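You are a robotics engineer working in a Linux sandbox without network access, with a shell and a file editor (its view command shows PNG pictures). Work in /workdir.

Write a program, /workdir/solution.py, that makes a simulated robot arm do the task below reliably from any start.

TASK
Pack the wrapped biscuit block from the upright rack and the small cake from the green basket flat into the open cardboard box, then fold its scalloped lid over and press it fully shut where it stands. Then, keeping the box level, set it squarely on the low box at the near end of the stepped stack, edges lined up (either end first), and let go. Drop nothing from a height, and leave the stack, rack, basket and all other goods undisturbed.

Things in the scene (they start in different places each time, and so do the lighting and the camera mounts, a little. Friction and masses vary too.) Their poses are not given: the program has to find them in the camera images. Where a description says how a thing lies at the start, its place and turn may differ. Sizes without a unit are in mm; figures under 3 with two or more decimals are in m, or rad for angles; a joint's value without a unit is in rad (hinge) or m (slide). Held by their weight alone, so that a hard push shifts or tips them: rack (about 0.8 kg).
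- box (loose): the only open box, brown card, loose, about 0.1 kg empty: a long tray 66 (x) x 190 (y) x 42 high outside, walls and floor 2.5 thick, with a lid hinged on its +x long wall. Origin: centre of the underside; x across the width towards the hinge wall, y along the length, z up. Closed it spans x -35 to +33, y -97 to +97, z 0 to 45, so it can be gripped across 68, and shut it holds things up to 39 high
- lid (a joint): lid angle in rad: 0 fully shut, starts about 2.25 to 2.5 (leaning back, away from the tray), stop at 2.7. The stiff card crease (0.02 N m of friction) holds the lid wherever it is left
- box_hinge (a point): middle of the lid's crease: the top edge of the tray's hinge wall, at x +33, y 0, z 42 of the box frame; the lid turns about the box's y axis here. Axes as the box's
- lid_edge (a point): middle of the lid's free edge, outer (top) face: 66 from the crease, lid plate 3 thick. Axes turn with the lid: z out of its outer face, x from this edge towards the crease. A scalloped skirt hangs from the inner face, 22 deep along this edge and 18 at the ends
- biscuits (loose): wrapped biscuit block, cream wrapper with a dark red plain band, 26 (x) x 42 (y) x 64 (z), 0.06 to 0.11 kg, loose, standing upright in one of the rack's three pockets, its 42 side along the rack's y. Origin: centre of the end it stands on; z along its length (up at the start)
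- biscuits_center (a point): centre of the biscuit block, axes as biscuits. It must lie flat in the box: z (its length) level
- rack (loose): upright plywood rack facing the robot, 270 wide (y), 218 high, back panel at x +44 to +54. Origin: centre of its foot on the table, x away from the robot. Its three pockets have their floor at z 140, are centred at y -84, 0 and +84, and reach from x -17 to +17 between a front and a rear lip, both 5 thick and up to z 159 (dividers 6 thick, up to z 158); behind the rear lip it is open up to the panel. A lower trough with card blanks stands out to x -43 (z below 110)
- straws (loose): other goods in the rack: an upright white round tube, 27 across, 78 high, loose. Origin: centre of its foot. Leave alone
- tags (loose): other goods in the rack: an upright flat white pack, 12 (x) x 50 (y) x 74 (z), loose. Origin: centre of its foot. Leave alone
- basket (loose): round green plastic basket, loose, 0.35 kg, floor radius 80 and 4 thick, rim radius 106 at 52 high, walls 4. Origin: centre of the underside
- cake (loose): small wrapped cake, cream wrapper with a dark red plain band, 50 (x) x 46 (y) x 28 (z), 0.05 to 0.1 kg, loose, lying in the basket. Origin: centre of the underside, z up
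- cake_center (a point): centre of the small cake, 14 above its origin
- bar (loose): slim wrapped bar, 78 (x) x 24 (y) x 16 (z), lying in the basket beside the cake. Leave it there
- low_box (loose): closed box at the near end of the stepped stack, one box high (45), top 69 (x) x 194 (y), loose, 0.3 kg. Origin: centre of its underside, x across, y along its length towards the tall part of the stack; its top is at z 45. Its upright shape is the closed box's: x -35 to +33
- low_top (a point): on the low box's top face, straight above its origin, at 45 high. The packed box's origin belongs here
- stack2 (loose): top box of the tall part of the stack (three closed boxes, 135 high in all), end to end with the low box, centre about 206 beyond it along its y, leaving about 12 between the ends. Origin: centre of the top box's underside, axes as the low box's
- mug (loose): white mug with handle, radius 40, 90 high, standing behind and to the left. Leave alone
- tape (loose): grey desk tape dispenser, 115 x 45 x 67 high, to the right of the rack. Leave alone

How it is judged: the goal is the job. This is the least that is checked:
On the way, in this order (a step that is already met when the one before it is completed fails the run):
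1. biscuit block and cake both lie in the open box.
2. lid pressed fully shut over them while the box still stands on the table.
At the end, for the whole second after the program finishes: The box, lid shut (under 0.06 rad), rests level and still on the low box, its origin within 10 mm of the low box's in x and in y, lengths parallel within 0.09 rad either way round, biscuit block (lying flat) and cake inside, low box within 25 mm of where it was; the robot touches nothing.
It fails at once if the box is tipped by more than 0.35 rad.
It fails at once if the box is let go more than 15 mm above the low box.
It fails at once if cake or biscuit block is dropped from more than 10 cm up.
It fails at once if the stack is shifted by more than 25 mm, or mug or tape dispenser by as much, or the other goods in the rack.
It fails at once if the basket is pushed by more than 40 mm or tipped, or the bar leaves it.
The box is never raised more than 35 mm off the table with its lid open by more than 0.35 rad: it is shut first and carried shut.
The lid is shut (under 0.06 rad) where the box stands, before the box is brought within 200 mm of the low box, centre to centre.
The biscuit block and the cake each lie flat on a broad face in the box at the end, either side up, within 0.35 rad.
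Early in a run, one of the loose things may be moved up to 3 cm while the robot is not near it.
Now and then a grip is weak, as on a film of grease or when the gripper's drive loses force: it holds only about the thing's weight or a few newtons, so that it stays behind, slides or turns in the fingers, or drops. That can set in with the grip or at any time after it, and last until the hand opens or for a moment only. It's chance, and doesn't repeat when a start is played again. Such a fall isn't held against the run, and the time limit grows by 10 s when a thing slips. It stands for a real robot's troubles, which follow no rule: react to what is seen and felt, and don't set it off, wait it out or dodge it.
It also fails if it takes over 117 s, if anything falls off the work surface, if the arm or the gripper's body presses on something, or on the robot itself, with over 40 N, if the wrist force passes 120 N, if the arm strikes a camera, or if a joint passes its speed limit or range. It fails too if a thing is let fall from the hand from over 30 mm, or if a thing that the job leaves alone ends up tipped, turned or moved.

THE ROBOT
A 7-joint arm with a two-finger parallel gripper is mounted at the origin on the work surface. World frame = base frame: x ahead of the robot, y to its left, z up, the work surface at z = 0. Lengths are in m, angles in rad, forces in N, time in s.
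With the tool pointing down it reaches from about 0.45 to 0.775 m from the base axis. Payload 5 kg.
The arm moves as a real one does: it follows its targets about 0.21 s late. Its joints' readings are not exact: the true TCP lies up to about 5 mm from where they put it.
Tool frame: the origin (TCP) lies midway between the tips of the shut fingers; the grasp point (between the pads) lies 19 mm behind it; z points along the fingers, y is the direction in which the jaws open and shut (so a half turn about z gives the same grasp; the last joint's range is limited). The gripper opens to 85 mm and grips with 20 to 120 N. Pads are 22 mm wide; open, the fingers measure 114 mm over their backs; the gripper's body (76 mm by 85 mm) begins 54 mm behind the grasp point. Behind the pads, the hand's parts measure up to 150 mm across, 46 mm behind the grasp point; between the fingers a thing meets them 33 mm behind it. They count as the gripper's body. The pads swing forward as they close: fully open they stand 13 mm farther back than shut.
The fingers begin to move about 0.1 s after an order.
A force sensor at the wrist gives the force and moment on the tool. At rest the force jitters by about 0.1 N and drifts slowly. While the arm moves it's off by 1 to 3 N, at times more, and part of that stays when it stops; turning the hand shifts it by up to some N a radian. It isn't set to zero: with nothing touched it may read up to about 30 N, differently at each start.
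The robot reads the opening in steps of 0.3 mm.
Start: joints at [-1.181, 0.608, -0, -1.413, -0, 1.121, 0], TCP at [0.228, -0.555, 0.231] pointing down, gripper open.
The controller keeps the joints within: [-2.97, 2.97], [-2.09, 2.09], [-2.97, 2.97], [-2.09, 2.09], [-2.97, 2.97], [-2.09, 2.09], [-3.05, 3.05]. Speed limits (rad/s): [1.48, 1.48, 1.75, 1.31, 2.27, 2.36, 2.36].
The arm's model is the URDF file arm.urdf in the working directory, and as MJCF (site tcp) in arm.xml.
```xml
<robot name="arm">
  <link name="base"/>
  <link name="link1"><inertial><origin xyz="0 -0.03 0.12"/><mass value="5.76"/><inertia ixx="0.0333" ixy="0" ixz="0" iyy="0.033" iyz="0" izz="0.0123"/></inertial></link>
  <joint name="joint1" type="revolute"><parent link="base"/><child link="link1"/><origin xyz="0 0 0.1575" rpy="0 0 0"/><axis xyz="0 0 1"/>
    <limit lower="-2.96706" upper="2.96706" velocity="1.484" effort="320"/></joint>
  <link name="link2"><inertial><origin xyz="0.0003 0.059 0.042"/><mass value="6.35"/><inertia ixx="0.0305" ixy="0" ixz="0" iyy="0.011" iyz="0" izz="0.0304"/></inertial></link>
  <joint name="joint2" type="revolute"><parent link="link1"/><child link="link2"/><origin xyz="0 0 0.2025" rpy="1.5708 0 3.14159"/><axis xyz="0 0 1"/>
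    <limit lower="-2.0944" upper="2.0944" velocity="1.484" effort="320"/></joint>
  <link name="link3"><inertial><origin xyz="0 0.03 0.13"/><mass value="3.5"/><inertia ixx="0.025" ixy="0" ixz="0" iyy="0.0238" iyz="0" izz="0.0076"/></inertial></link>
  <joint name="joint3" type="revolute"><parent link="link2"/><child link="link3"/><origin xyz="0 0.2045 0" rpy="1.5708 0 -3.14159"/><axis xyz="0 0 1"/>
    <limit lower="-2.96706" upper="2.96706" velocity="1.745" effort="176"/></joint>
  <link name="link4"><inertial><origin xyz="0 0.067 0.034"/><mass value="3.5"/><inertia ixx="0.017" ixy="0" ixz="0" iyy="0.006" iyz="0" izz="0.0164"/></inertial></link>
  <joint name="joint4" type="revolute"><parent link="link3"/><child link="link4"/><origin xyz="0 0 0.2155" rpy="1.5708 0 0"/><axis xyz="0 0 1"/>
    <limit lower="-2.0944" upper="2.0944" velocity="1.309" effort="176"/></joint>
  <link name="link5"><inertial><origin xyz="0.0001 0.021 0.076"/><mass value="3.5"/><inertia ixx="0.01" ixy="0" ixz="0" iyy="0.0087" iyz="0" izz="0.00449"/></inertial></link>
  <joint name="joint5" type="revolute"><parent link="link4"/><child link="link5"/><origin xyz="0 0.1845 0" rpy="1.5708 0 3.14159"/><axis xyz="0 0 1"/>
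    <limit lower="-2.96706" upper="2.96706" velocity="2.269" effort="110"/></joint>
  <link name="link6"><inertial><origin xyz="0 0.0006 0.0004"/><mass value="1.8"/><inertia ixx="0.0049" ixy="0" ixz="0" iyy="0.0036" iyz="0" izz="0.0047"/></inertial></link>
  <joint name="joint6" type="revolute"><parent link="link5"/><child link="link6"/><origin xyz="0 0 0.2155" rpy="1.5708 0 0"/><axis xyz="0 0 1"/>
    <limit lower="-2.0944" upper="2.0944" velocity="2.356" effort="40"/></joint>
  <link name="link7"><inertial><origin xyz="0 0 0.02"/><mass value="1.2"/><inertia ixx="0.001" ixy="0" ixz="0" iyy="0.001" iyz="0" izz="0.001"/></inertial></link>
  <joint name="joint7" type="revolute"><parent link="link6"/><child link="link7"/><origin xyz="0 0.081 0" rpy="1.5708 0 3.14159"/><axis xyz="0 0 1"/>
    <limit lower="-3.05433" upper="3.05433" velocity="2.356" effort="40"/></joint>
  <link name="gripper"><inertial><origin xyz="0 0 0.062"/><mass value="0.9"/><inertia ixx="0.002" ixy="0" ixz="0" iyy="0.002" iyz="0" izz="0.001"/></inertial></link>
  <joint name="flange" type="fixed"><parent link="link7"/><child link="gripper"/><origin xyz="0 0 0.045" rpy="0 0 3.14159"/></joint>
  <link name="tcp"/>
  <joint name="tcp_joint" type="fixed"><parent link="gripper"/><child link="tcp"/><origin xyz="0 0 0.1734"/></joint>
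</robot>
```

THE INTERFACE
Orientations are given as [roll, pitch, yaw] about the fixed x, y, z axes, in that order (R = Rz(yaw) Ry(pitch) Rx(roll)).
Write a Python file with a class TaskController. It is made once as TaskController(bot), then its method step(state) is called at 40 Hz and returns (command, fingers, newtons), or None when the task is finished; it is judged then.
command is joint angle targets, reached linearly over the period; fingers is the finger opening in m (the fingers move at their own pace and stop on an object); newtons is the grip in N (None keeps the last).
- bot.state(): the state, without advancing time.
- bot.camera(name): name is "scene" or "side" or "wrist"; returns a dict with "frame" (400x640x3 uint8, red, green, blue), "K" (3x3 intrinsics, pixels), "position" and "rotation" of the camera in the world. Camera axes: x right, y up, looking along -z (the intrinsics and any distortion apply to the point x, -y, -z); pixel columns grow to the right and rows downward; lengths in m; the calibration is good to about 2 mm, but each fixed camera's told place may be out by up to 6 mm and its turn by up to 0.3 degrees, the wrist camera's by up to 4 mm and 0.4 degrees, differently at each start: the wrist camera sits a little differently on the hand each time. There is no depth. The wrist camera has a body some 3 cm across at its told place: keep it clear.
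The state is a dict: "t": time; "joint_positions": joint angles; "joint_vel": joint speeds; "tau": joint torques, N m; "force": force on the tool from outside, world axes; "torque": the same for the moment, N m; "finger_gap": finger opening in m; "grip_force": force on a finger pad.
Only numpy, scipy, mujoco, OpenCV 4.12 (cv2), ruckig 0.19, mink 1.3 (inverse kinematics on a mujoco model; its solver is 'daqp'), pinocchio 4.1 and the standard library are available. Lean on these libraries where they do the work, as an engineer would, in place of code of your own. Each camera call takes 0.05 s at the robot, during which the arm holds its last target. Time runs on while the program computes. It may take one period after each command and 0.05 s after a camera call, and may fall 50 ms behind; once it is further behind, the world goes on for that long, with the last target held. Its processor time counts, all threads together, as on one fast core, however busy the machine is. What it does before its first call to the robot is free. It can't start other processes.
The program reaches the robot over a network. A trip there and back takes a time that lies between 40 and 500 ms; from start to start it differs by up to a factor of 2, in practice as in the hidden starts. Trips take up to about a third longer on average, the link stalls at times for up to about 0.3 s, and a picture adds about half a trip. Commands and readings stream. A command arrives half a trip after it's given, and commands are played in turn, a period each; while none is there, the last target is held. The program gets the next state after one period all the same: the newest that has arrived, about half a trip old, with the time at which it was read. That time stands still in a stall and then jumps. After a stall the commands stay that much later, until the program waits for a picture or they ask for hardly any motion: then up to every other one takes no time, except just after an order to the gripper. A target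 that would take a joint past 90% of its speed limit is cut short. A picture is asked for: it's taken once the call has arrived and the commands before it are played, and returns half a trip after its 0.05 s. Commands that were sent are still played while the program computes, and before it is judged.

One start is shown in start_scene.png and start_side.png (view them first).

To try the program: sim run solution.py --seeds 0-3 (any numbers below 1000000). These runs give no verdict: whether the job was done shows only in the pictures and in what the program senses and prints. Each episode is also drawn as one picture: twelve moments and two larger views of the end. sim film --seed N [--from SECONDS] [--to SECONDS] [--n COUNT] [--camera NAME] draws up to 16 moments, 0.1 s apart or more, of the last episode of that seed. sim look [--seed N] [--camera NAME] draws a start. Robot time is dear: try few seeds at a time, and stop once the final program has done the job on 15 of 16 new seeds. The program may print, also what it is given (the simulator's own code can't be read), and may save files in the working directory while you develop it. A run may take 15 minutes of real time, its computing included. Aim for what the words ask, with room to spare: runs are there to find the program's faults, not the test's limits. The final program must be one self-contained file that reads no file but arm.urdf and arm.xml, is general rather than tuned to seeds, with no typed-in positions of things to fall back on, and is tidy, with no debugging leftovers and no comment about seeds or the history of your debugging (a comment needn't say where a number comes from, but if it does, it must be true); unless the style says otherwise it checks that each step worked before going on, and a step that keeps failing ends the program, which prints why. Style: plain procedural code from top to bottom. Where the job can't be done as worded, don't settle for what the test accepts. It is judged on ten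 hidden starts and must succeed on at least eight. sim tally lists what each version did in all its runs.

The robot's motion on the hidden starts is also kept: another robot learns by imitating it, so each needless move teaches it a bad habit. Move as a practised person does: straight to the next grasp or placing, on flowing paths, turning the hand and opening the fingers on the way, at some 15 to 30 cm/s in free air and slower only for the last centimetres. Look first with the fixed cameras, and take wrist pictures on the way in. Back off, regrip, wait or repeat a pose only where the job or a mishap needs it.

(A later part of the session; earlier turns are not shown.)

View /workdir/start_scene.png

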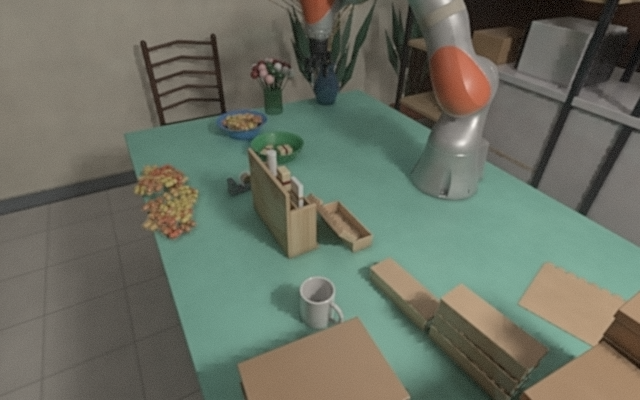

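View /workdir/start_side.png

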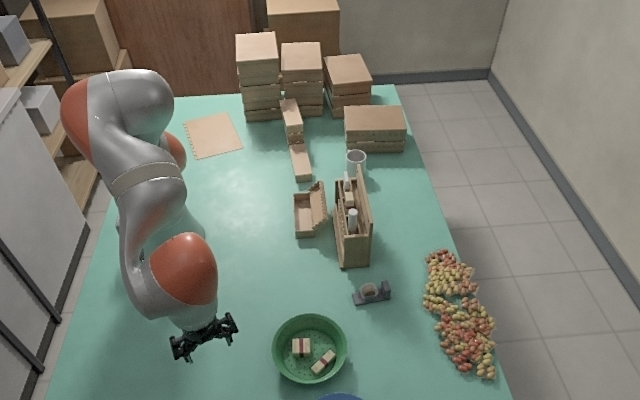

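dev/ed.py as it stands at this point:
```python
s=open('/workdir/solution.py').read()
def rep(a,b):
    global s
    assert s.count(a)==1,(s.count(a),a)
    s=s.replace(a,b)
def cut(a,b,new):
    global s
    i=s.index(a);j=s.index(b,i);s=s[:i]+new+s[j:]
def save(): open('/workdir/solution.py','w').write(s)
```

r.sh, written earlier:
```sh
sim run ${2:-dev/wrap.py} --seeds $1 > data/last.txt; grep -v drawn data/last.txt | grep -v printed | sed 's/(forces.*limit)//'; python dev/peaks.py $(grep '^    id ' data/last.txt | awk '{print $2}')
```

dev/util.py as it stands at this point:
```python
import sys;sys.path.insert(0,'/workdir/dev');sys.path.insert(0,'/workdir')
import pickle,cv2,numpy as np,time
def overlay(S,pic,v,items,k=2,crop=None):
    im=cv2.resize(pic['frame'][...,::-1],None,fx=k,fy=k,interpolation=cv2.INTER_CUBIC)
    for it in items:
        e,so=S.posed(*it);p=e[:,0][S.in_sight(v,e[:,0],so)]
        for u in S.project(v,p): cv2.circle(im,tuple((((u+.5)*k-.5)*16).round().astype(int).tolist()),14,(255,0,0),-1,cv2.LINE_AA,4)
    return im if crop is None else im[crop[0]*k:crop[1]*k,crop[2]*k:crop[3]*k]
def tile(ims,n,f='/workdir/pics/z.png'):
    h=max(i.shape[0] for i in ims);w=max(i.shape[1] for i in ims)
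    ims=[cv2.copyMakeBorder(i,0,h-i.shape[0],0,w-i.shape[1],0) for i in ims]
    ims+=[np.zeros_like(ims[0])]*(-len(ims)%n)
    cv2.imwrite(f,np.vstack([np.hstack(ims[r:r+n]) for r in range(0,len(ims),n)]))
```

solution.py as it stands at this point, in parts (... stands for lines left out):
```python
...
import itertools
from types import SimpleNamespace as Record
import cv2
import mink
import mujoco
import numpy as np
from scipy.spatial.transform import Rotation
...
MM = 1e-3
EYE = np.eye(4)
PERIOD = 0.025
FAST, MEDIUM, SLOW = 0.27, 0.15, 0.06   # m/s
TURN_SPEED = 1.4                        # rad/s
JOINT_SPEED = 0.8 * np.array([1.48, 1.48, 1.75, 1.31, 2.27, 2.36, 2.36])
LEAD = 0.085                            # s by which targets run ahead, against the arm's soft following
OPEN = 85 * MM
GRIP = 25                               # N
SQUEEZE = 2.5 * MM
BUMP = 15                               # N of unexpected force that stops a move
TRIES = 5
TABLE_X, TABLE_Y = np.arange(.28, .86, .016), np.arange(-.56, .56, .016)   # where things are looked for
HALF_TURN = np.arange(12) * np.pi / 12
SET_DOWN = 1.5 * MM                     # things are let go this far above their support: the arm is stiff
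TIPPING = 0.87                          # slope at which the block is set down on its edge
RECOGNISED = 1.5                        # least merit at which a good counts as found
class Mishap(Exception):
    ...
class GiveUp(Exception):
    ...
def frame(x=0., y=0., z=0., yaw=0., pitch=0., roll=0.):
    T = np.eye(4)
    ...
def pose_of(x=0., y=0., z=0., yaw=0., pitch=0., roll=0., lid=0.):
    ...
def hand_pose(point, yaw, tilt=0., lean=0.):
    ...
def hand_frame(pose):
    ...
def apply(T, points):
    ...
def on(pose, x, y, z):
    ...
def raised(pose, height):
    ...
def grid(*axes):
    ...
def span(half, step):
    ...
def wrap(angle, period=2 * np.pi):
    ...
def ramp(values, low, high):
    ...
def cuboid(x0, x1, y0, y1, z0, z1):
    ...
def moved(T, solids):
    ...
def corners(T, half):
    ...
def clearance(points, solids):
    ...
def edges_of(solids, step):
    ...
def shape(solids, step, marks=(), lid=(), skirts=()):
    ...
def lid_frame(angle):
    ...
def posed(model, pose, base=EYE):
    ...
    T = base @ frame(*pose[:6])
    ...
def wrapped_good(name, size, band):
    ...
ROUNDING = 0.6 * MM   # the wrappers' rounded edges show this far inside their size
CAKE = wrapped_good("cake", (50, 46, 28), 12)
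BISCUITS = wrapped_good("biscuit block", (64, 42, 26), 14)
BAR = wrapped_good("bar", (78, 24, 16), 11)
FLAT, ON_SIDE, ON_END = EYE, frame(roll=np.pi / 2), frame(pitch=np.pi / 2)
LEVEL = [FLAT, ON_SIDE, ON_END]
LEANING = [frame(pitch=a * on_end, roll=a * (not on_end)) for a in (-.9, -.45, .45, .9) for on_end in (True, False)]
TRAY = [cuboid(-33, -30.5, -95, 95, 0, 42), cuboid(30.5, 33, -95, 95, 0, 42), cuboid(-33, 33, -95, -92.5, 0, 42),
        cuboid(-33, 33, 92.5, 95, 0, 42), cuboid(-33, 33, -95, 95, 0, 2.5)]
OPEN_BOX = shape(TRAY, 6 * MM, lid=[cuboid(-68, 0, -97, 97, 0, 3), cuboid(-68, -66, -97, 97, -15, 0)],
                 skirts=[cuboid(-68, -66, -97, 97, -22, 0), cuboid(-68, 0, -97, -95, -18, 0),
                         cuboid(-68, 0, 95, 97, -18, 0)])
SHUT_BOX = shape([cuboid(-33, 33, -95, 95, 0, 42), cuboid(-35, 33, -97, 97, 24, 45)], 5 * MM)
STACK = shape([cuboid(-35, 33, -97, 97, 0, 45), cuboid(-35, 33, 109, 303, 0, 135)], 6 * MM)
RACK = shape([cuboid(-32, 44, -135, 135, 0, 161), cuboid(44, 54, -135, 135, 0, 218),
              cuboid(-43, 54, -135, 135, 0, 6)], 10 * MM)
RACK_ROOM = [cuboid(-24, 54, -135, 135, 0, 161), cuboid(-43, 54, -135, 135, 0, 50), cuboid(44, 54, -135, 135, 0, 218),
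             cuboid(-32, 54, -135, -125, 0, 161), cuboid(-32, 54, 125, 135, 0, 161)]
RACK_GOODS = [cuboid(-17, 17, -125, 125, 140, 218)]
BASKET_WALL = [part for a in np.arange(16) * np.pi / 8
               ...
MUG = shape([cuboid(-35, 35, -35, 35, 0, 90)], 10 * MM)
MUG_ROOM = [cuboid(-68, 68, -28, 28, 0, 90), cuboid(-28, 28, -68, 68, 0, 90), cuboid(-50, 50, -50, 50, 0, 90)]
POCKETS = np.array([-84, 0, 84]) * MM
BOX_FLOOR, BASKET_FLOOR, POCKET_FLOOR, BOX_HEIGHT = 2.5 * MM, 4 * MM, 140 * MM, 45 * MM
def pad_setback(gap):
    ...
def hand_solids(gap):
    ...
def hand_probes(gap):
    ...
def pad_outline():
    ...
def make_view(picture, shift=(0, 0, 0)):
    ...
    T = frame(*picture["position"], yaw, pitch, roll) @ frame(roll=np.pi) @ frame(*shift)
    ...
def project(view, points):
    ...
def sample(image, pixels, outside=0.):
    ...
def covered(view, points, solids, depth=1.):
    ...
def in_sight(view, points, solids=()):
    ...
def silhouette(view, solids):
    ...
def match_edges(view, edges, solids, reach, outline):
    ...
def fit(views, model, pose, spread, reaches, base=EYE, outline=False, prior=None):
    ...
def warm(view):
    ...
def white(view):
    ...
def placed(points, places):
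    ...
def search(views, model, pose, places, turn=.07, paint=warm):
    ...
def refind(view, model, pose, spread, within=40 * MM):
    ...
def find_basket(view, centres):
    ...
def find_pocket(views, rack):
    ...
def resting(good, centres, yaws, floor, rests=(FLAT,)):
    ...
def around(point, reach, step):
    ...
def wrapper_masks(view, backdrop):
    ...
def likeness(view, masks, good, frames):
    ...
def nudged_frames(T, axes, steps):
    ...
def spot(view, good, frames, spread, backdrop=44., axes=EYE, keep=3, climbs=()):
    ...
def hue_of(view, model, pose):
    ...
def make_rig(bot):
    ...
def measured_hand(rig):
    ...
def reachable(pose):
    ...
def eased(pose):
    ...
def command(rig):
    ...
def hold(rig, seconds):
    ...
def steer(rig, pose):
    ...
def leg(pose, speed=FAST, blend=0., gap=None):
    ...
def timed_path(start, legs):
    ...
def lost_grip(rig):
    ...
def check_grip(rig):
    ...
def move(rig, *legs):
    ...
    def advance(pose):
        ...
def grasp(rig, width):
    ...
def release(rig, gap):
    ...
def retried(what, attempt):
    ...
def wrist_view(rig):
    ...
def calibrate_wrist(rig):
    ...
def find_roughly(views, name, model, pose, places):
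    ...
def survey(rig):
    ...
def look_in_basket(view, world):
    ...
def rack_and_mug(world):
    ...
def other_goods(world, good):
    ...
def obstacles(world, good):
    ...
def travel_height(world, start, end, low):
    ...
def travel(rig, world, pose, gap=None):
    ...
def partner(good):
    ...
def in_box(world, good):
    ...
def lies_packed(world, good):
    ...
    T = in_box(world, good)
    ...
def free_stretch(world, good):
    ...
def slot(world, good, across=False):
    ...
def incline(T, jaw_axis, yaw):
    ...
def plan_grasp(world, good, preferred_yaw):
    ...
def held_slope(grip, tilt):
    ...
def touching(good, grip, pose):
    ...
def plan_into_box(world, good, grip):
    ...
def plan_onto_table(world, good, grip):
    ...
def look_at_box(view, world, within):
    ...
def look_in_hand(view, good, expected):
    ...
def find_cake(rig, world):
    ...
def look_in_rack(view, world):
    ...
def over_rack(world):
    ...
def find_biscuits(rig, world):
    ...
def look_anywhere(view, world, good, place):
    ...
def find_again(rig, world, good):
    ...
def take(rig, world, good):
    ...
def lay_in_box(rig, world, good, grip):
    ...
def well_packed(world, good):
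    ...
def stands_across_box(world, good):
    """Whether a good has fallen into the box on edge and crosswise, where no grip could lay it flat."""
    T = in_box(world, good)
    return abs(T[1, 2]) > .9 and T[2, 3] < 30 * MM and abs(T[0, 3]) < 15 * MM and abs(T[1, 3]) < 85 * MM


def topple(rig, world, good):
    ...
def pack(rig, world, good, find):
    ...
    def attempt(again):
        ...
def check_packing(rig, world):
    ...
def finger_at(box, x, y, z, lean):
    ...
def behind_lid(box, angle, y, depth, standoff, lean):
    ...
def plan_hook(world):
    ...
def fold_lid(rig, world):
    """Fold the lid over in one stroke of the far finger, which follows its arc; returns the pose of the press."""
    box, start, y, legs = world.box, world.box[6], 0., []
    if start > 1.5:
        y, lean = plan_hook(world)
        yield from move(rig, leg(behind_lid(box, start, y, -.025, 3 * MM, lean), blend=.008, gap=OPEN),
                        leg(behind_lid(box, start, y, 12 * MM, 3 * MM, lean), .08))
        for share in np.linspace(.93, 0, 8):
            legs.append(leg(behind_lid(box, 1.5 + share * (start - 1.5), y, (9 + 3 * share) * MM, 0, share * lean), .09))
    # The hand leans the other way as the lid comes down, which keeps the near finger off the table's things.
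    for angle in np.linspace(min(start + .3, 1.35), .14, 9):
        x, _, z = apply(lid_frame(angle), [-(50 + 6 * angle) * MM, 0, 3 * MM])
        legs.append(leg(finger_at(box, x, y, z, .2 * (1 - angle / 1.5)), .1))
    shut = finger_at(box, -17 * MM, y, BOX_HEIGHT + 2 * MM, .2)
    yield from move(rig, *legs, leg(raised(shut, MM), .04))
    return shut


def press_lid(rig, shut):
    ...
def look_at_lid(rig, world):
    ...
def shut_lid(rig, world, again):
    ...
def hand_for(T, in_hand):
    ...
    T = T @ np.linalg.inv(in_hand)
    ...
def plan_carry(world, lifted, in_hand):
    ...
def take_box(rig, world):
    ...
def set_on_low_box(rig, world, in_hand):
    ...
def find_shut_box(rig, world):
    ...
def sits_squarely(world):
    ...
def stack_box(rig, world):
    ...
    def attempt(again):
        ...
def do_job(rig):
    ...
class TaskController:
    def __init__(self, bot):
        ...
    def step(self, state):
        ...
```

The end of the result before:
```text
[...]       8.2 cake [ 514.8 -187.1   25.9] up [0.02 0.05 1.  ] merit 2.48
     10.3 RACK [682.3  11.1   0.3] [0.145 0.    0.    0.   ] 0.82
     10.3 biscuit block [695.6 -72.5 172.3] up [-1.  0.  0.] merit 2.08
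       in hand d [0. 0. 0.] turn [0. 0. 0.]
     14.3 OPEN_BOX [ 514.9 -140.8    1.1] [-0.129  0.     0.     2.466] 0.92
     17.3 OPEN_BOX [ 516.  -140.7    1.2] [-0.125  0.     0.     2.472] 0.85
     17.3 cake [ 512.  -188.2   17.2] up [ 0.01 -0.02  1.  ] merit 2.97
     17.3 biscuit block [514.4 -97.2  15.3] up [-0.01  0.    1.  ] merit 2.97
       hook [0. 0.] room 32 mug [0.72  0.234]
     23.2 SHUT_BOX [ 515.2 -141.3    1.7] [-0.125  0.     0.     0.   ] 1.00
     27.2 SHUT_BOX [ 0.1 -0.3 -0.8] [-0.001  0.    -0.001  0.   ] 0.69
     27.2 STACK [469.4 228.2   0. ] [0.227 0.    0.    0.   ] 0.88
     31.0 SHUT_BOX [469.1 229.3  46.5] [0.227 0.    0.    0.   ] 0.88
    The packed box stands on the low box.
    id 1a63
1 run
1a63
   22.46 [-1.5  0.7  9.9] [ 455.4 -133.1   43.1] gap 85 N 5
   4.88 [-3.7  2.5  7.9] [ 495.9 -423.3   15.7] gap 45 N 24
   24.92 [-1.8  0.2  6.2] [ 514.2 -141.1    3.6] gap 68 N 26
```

```bash
cd /workdir; cat dev/short.py; sed -i 's/\b11\b/15/' dev/short.py
python - <<'EOF'
import sys;sys.path.insert(0,'dev');from ed import *
rep('''            legs.append(leg(behind_lid(box, 1.5 + share * (start - 1.5), y, (9 + 3 * share) * MM, 0, share * lean), .09))''',
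'''            angle, depth = 1.5 + share * (start - 1.5), (9 + 3 * share) * MM
            legs.append(leg(behind_lid(box, angle, y, depth, 0, share * lean), .09))''')
save()
EOF
echo '{"1a63":[[1,1.2,0.2]]}' > dev/inject.json; bash dev/r.sh 0 dev/short.py; echo {} > dev/inject.json
```

```text
import sys;sys.path.insert(0,'/workdir/dev')
import wrap
class TaskController(wrap.TaskController):
    def step(s,st):
        if st['t']>11: s.job=iter(())
        return super().step(st)
seed 0: ran (16.52 s, 1.37 s of it while the program computed)
  peaks : {'wrist_N': 7.67, 'joint_speed': 0.41}
      3.1 cake [ 495.6 -423.2   18. ] up [0. 0. 1.] merit 2.87
       INJECT 6.15 [ 506. -232.  140.]
    While packing the cake: it slipped from the fingers.
      8.2 OPEN_BOX [ 516.6 -139.4    0.5] [-0.12   0.     0.     2.454] 0.97
      8.2 cake [ 512.3 -154.1   24.7] up [-0.01  1.   -0.  ] merit 2.23
      8.2 cake [ 506.2 -151.6   29.9] up [-0.3  -0.93  0.21] merit 2.98
      8.2 cake [ 510.2 -153.9   36.8] up [-0.21  0.97 -0.13] merit 2.93
     12.8 OPEN_BOX [ 516.2 -139.4    0.4] [-0.12   0.     0.     2.452] 0.97
     12.8 cake [ 514.7 -114.3   16. ] up [-0.01  0.01  1.  ] merit 2.75
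     12.8 cake [ 511.8 -112.7   16.5] up [-0.22  0.11  0.97] merit 3.02
     12.8 cake [ 517.2 -117.4   46.1] up [-0.15  0.95  0.29] merit 2.25
    id 1a63
1 run
1a63
   4.88 [-3.7  2.5  7.8] [ 495.9 -423.3   15.7] gap 45 N 24
```

```bash
cd /workdir; python - <<'EOF'
import sys;sys.path.insert(0,'dev');from ed import *
rep("return abs(T[1, 2]) > .9 and T[2, 3] < 30 * MM and","return abs(T[1, 2]) > .85 and T[2, 3] < 33 * MM and")
save()
import re,ast
src=open('solution.py').read()
names=[n.name for n in ast.parse(src).body if isinstance(n,(ast.FunctionDef,ast.ClassDef))]+re.findall(r'\b([A-Z][A-Z_]{2,})\b',src)
print([n for n in set(names) if len(re.findall(r'\b'+n+r'\b',src))<2])
EOF
grep -n "print(" solution.py; sim run solution.py --seeds 100-103
```

```text
['INTER_LINEAR', 'TCP', 'MORPH_CLOSE', 'TaskController']
654:            print(f"While {what}: {mishap}.")
678:        print("The fingertips are unclear in the wrist picture: using the camera's told place.")
1316:        print(f"The {astray.name} does not lie flat in the box.")
1323:    print("The packed box stands on the low box.")
1336:            print(f"Stopped: {reason}.")
seed 100: ran (33.01 s, 0.8 s of it while the program computed)
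  peaks (forces smoothed over 0.04 s; joint_speed as a share of its limit): {'wrist_N': 10.18, 'joint_speed': 0.5}
  printed:
    The packed box stands on the low box.
seed 101: ran (33.71 s, 0.76 s of it while the program computed)
  peaks (forces smoothed over 0.04 s; joint_speed as a share of its limit): {'wrist_N': 11.6, 'joint_speed': 0.57}
  printed:
    The packed box stands on the low box.
seed 102: ran (30.78 s, 0.79 s of it while the program computed)
  peaks (forces smoothed over 0.04 s; joint_speed as a share of its limit): {'wrist_N': 8.95, 'joint_speed': 0.75}
  printed:
    The packed box stands on the low box.
seed 103: ran (34.56 s, 0.79 s of it while the program computed)
  peaks (forces smoothed over 0.04 s; joint_speed as a share of its limit): {'wrist_N': 12.84, 'joint_speed': 0.59}
  printed:
    The packed box stands on the low box.
seed 100 drawn, picture: /workdir/pics/film_48_100.png
seed 101 drawn, picture: /workdir/pics/film_48_101.png
seed 102 drawn, picture: /workdir/pics/film_48_102.png
seed 103 drawn, picture: /workdir/pics/film_48_103.png
4 run
```

View /workdir/pics/film_48_100.png

View /workdir/pics/film_48_101.png

View /workdir/pics/film_48_102.png

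View /workdir/pics/film_48_103.png

```bash
cd /workdir; sim tally | tail -4
```

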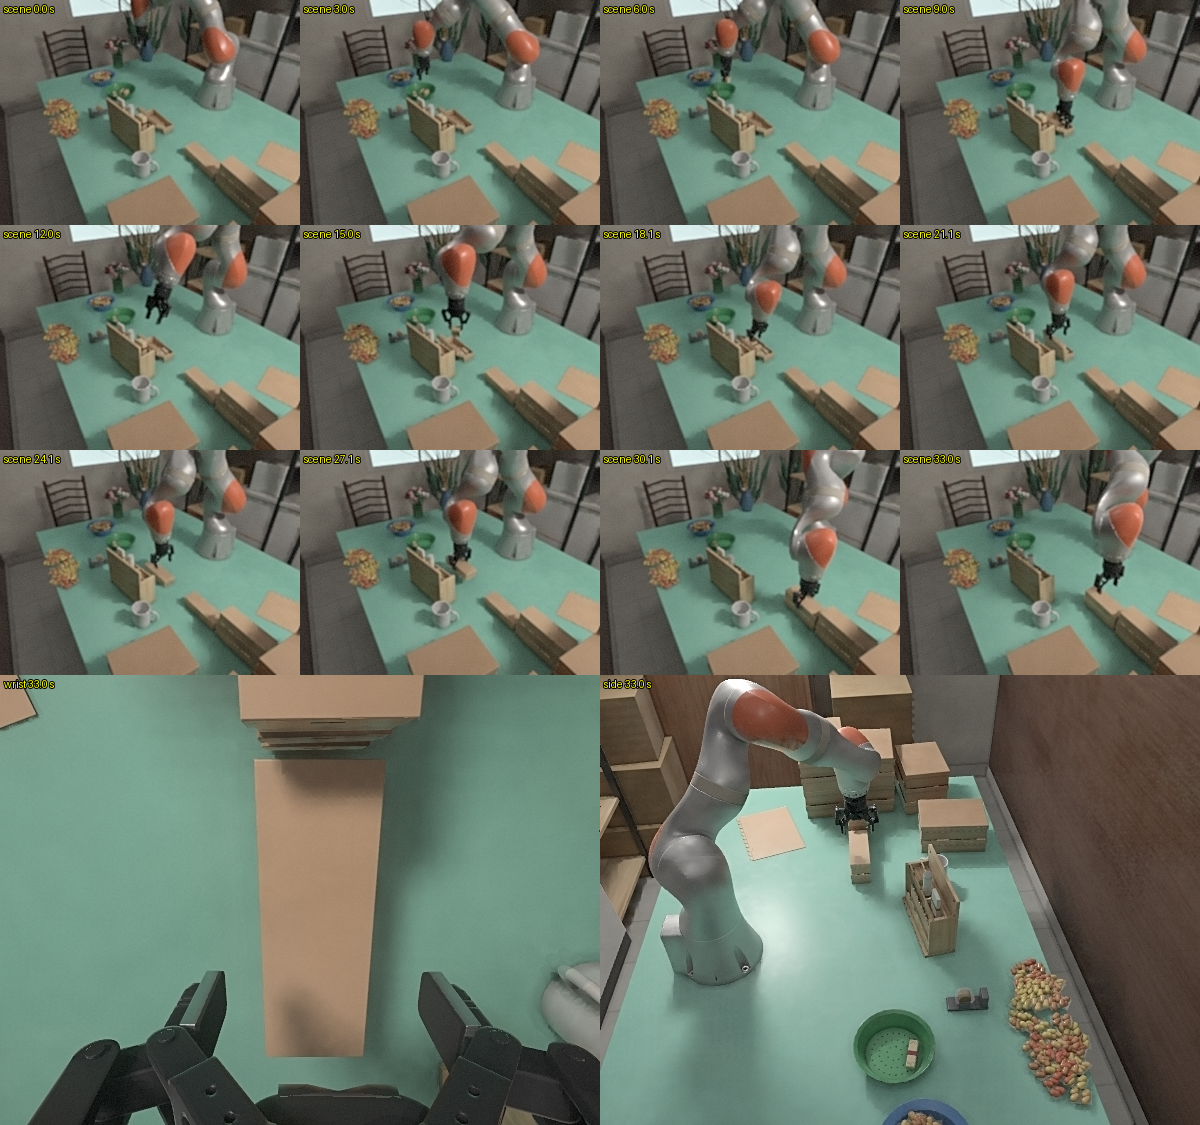

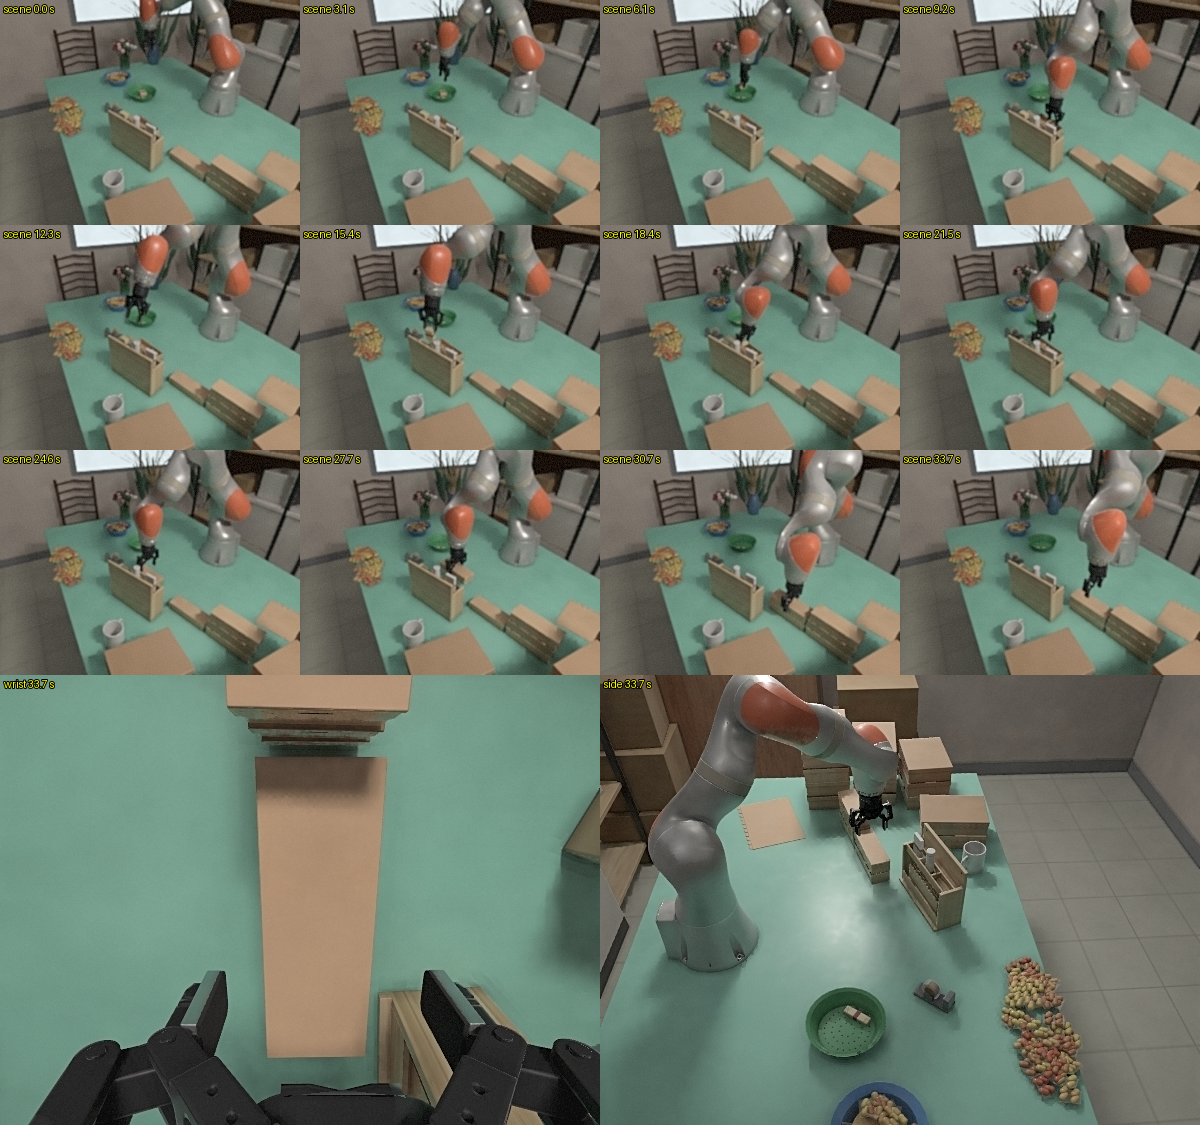

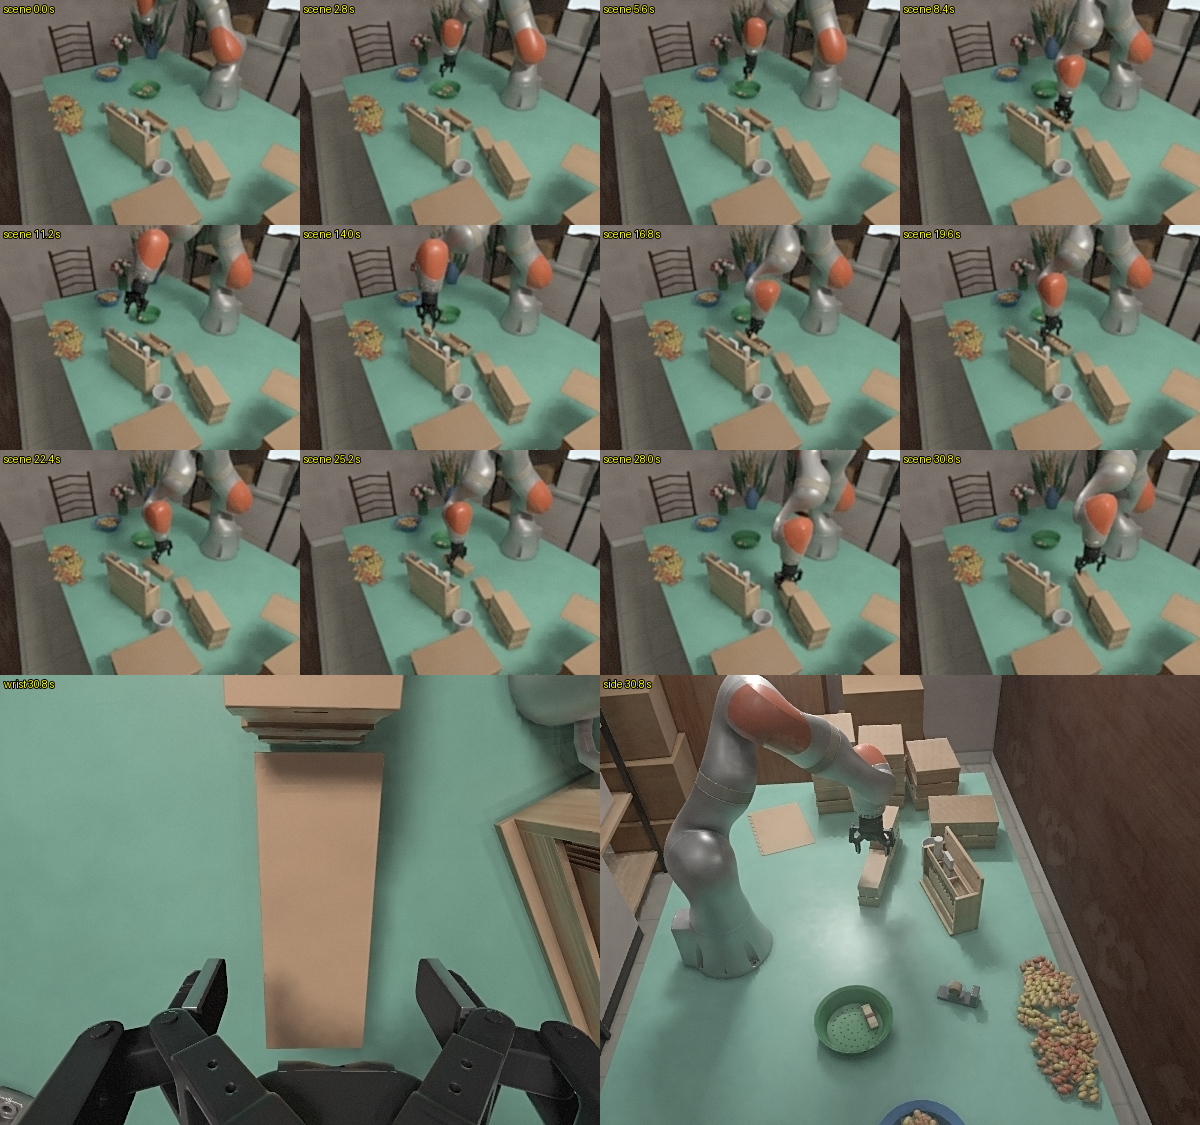

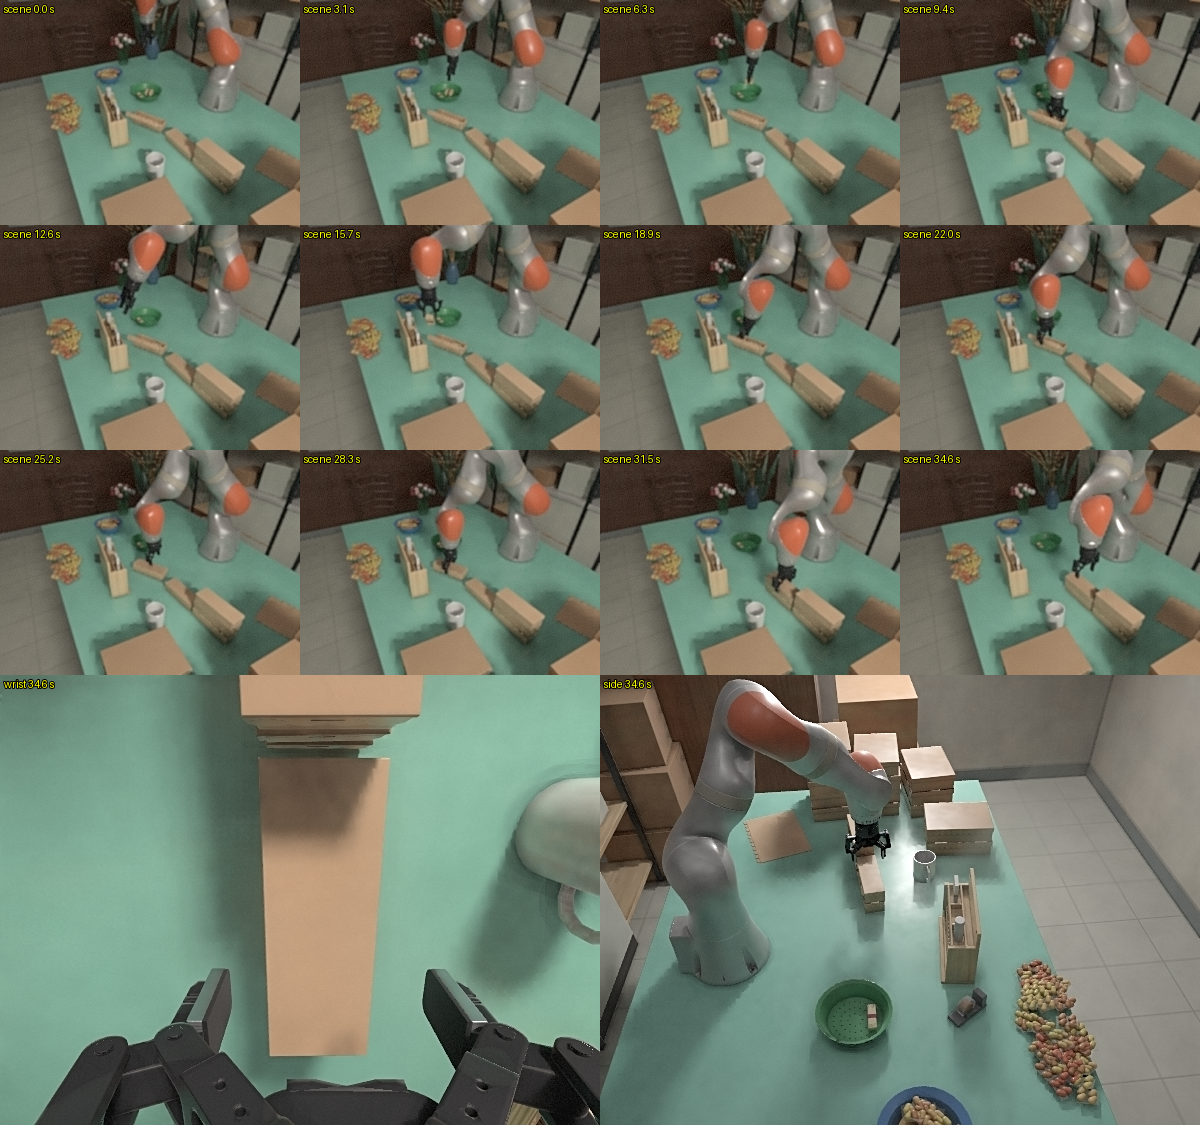

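```text
version 8, dev/wrap.py: 12 runs, on seeds 0,2-3,5-6,9; peak wrist force 127 N, highest fall 98 mm, largest shift of a thing to be left alone 41 mm
version 9, dev/short.py: 1 runs, on seeds 2; peak wrist force 6 N, highest fall 71 mm, largest shift of a thing to be left alone 0 mm
version 10, dev/short.py: 1 runs, on seeds 0; peak wrist force 8 N, highest fall 52 mm, largest shift of a thing to be left alone 0 mm
version 11, solution.py as it stands: 4 runs, on seeds 100-103; peak wrist force 13 N, highest fall 1 mm, largest shift of a thing to be left alone 0 mm
```

```bash
cd /workdir; sim run solution.py --seeds 104-107; sim tally | tail -1
cat > dev/ends.py <<'EOF'
import sys,glob,cv2,numpy as np
rows=[]
for s in sys.argv[1:]:
    f=sorted(glob.glob(f'pics/film_*_{s}.png'),key=lambda p:int(p.split('_')[1]))[-1]
    im=cv2.imread(f)[675:].copy();cv2.putText(im,s,(10,60),0,1.2,(0,0,255),2);rows.append(im)
rows+= [0*rows[0]]*(len(rows)%2)
cv2.imwrite('pics/z.png',np.vstack([np.hstack(rows[i:i+2]) for i in range(0,len(rows),2)]))
EOF
python dev/ends.py 104 105 106 107
```

View /workdir/pics/z.png

```text
seed 104: ran (31.04 s, 0.72 s of it while the program computed)
  peaks (forces smoothed over 0.04 s; joint_speed as a share of its limit): {'wrist_N': 9.04, 'joint_speed': 0.53}
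  printed:
    The packed box stands on the low box.
seed 105: ran (31.59 s, 0.71 s of it while the program computed)
  peaks (forces smoothed over 0.04 s; joint_speed as a share of its limit): {'wrist_N': 43.25, 'joint_speed': 0.52}
  printed:
    The packed box stands on the low box.
seed 106: ran (32.39 s, 0.72 s of it while the program computed)
  peaks (forces smoothed over 0.04 s; joint_speed as a share of its limit): {'wrist_N': 7.92, 'joint_speed': 0.6}
  printed:
    The packed box stands on the low box.
seed 107: ran (2.68 s, 0.18 s of it while the program computed)
  peaks (forces smoothed over 0.04 s; joint_speed as a share of its limit): {'wrist_N': 0.03, 'joint_speed': 0.0}
  printed:
    Stopped: the box is not to be seen.
seed 104 drawn, picture: /workdir/pics/film_52_104.png
seed 105 drawn, picture: /workdir/pics/film_52_105.png
seed 106 drawn, picture: /workdir/pics/film_52_106.png
4 run
version 11, solution.py as it stands: 8 runs, on seeds 100-107; peak wrist force 43 N, highest fall 1 mm, largest shift of a thing to be left alone 0 mm
Traceback (most recent call last):
  File "/workdir/dev/ends.py", line 4, in <module>
    f=sorted(glob.glob(f'pics/film_*_{s}.png'),key=lambda p:int(p.split('_')[1]))[-1]
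      ~~~~~~~~~~~~~~~~~~~~~~~~~~~~~~~~~~~~~~~~~~~~~~~~~~~~~~~~~~~~~~~~~~~~~~~~~~~^^^^
IndexError: list index out of range
```

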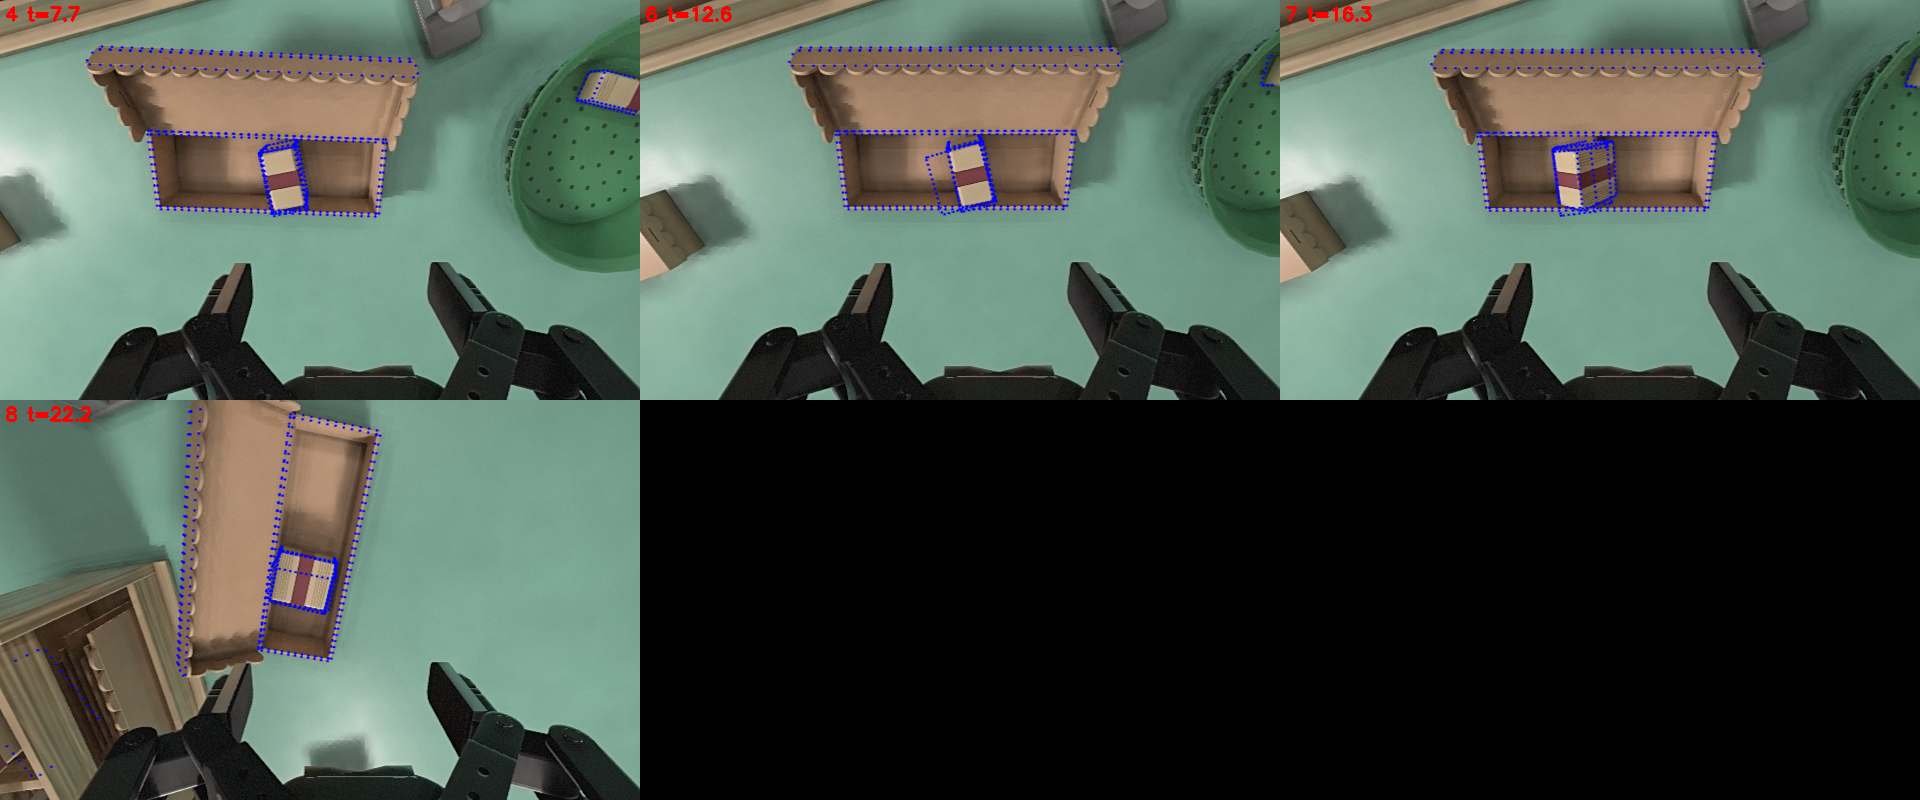

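```bash
cd /workdir; cat dev/grab.py dev/m.py dev/util.py; ls data | head -40; bash dev/r.sh 105
```

```text
import numpy as np, pickle, time, os
class TaskController:
    def __init__(s,bot):
        s.bot=bot; s.n=0
    def step(s,st):
        out={}
        for n in ("scene","side","wrist"):
            out[n]=s.bot.camera(n)
        out['state']=st
        pickle.dump(out,open('/workdir/data/start_%d.pkl'%time.time_ns(),'wb'))
        return None
from util import *
import solution as S
from solution import *
np.set_printoptions(suppress=True,linewidth=200)
for i in range(12):
    s=pickle.load(open(f'data/s{i}.pkl','rb'));t=time.time()
    w=survey(Record(bot=Record(camera=s.get)))
    g=plan_grasp(w,CAKE,-.6)
    print(i,round(time.time()-t,2),w.rack[[0,1,3]].round(3),w.stack[[0,1,3]].round(3),w.box[[0,1,3]].round(3),w.basket.round(3),w.pocket,w.mug[:2].round(3),g.pose[3:5].round(2),round(g.cost,2),np.round(plan_hook(w),2))
import sys;sys.path.insert(0,'/workdir/dev');sys.path.insert(0,'/workdir')
import pickle,cv2,numpy as np,time
def overlay(S,pic,v,items,k=2,crop=None):
    im=cv2.resize(pic['frame'][...,::-1],None,fx=k,fy=k,interpolation=cv2.INTER_CUBIC)
    for it in items:
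        e,so=S.posed(*it);p=e[:,0][S.in_sight(v,e[:,0],so)]
        for u in S.project(v,p): cv2.circle(im,tuple((((u+.5)*k-.5)*16).round().astype(int).tolist()),14,(255,0,0),-1,cv2.LINE_AA,4)
    return im if crop is None else im[crop[0]*k:crop[1]*k,crop[2]*k:crop[3]*k]
def tile(ims,n,f='/workdir/pics/z.png'):
    h=max(i.shape[0] for i in ims);w=max(i.shape[1] for i in ims)
    ims=[cv2.copyMakeBorder(i,0,h-i.shape[0],0,w-i.shape[1],0) for i in ims]
    ims+=[np.zeros_like(ims[0])]*(-len(ims)%n)
    cv2.imwrite(f,np.vstack([np.hstack(ims[r:r+n]) for r in range(0,len(ims),n)]))
last.txt
r_00a8.pkl
r_1a63.pkl
r_1b70.pkl
r_2c02.pkl
r_4bc2.pkl
r_627c.pkl
r_c525.pkl
r_cbb1.pkl
r_d0b9.pkl
r_e118.pkl
s0.pkl
s1.pkl
s10.pkl
s11.pkl
s2.pkl
s3.pkl
s4.pkl
s5.pkl
s6.pkl
s7.pkl
s8.pkl
s9.pkl
t0.pkl
t1.pkl
t2.pkl
seed 105: ran (31.52 s, 0.7 s of it while the program computed)
  peaks : {'wrist_N': 10.45, 'joint_speed': 0.53}
      2.7 cake [ 359.2 -375.7   18. ] up [0. 0. 1.] merit 2.82
       in hand d [0. 0. 0.] turn [0. 0. 0.]
      7.2 OPEN_BOX [567.9  -8.4   0.1] [-0.244  0.     0.     2.347] 0.54
     11.1 RACK [696.1 -69.9  -0.2] [-0.263  0.     0.     0.   ] 0.88
     11.1 biscuit block [696.5 -69.4 171.8] up [-1.  0.  0.] merit 2.13
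       in hand d [0. 0. 0.] turn [0. 0. 0.]
     15.2 OPEN_BOX [567.4  -9.6   0.1] [-0.244  0.     0.     2.347] 0.40
     18.0 OPEN_BOX [568.2  -9.    0.3] [-0.246  0.     0.     2.347] 0.57
     18.0 cake [578.1  30.1  18.5] up [-0.   -0.02  1.  ] merit 3.01
     18.0 biscuit block [560.  -38.4  15.1] up [-0.02 -0.01  1.  ] merit 2.91
       hook [0.  0.2] room 6 mug [0.674 0.3  ]
     23.2 SHUT_BOX [567.6  -9.9   1.5] [-0.246  0.     0.     0.   ] 1.00
     26.6 SHUT_BOX [-0.1 -0.3 -0.4] [-0.001 -0.     0.002  0.   ] 0.67
     26.6 STACK [534.3 265.8   0. ] [0.089 0.    0.    0.   ] 0.71
     30.1 SHUT_BOX [534.2 266.2  47.4] [0.089 0.    0.    0.   ] 0.94
    The packed box stands on the low box.
    id 9652
1 run
9652
   22.32 [-1.2 -0.4 10.6] [509.    5.9  43.2] gap 85 N 5
   4.46 [-1.8  1.3  8.6] [ 359.5 -375.9   15.7] gap 45 N 25
   24.78 [-3.7  0.4  7.6] [566.7  -9.7   3.5] gap 68 N 26
   12.93 [-1.1  1.4  5.8] [697.3 -69.5 188.2] gap 42 N 24
```

View /workdir/pics/film_52_105.png

```bash
cd /workdir; cat > dev/grab.py <<'EOF'
import pickle, time
class TaskController:
    def __init__(s,bot): s.bot=bot
    def step(s,st):
        out={n:s.bot.camera(n) for n in ("scene","side","wrist")}
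        out['state']=st; k=time.time_ns()
        pickle.dump(out,open('/workdir/data/start_%d.pkl'%k,'wb')); print('key',k)
EOF
cat > dev/grab.sh <<'EOF'
sim run dev/grab.py --seeds $1 | awk '/^seed [0-9]+: /{s=$2; sub(":","",s)} / key /{print s,$2}' | while read s k; do mv data/start_$k.pkl data/s$s.pkl; done
EOF
bash dev/grab.sh 107; ls data/s107.pkl; sim look --help | head -20
```

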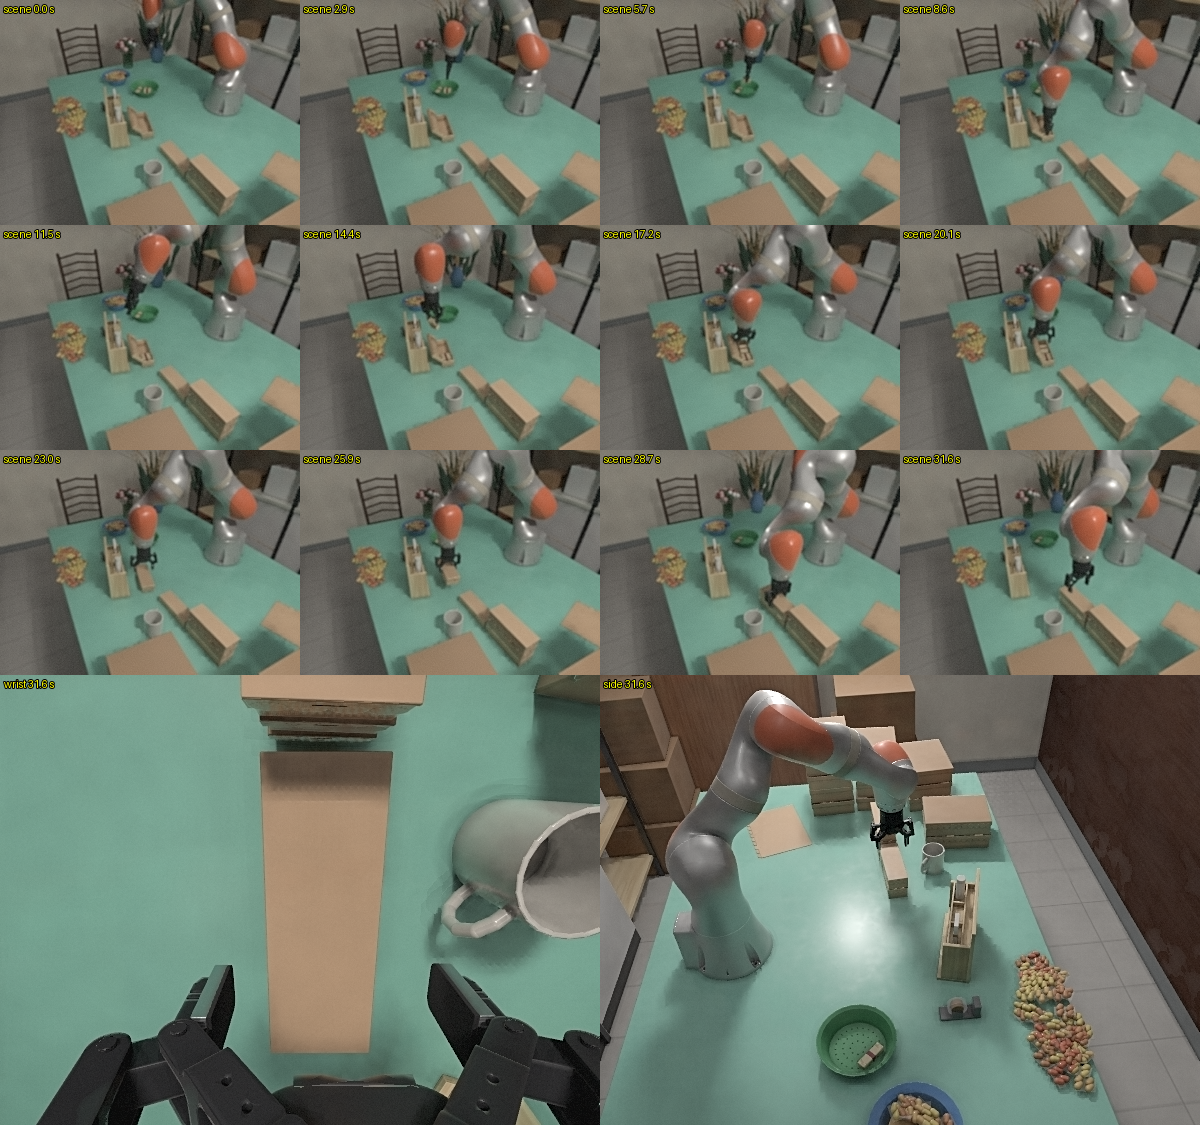

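```text
data/s107.pkl
usage: sim look [-h] [--seed SEED] [--camera CAMERA]

options:
  -h, --help       show this help message and exit
  --seed SEED
  --camera CAMERA
```

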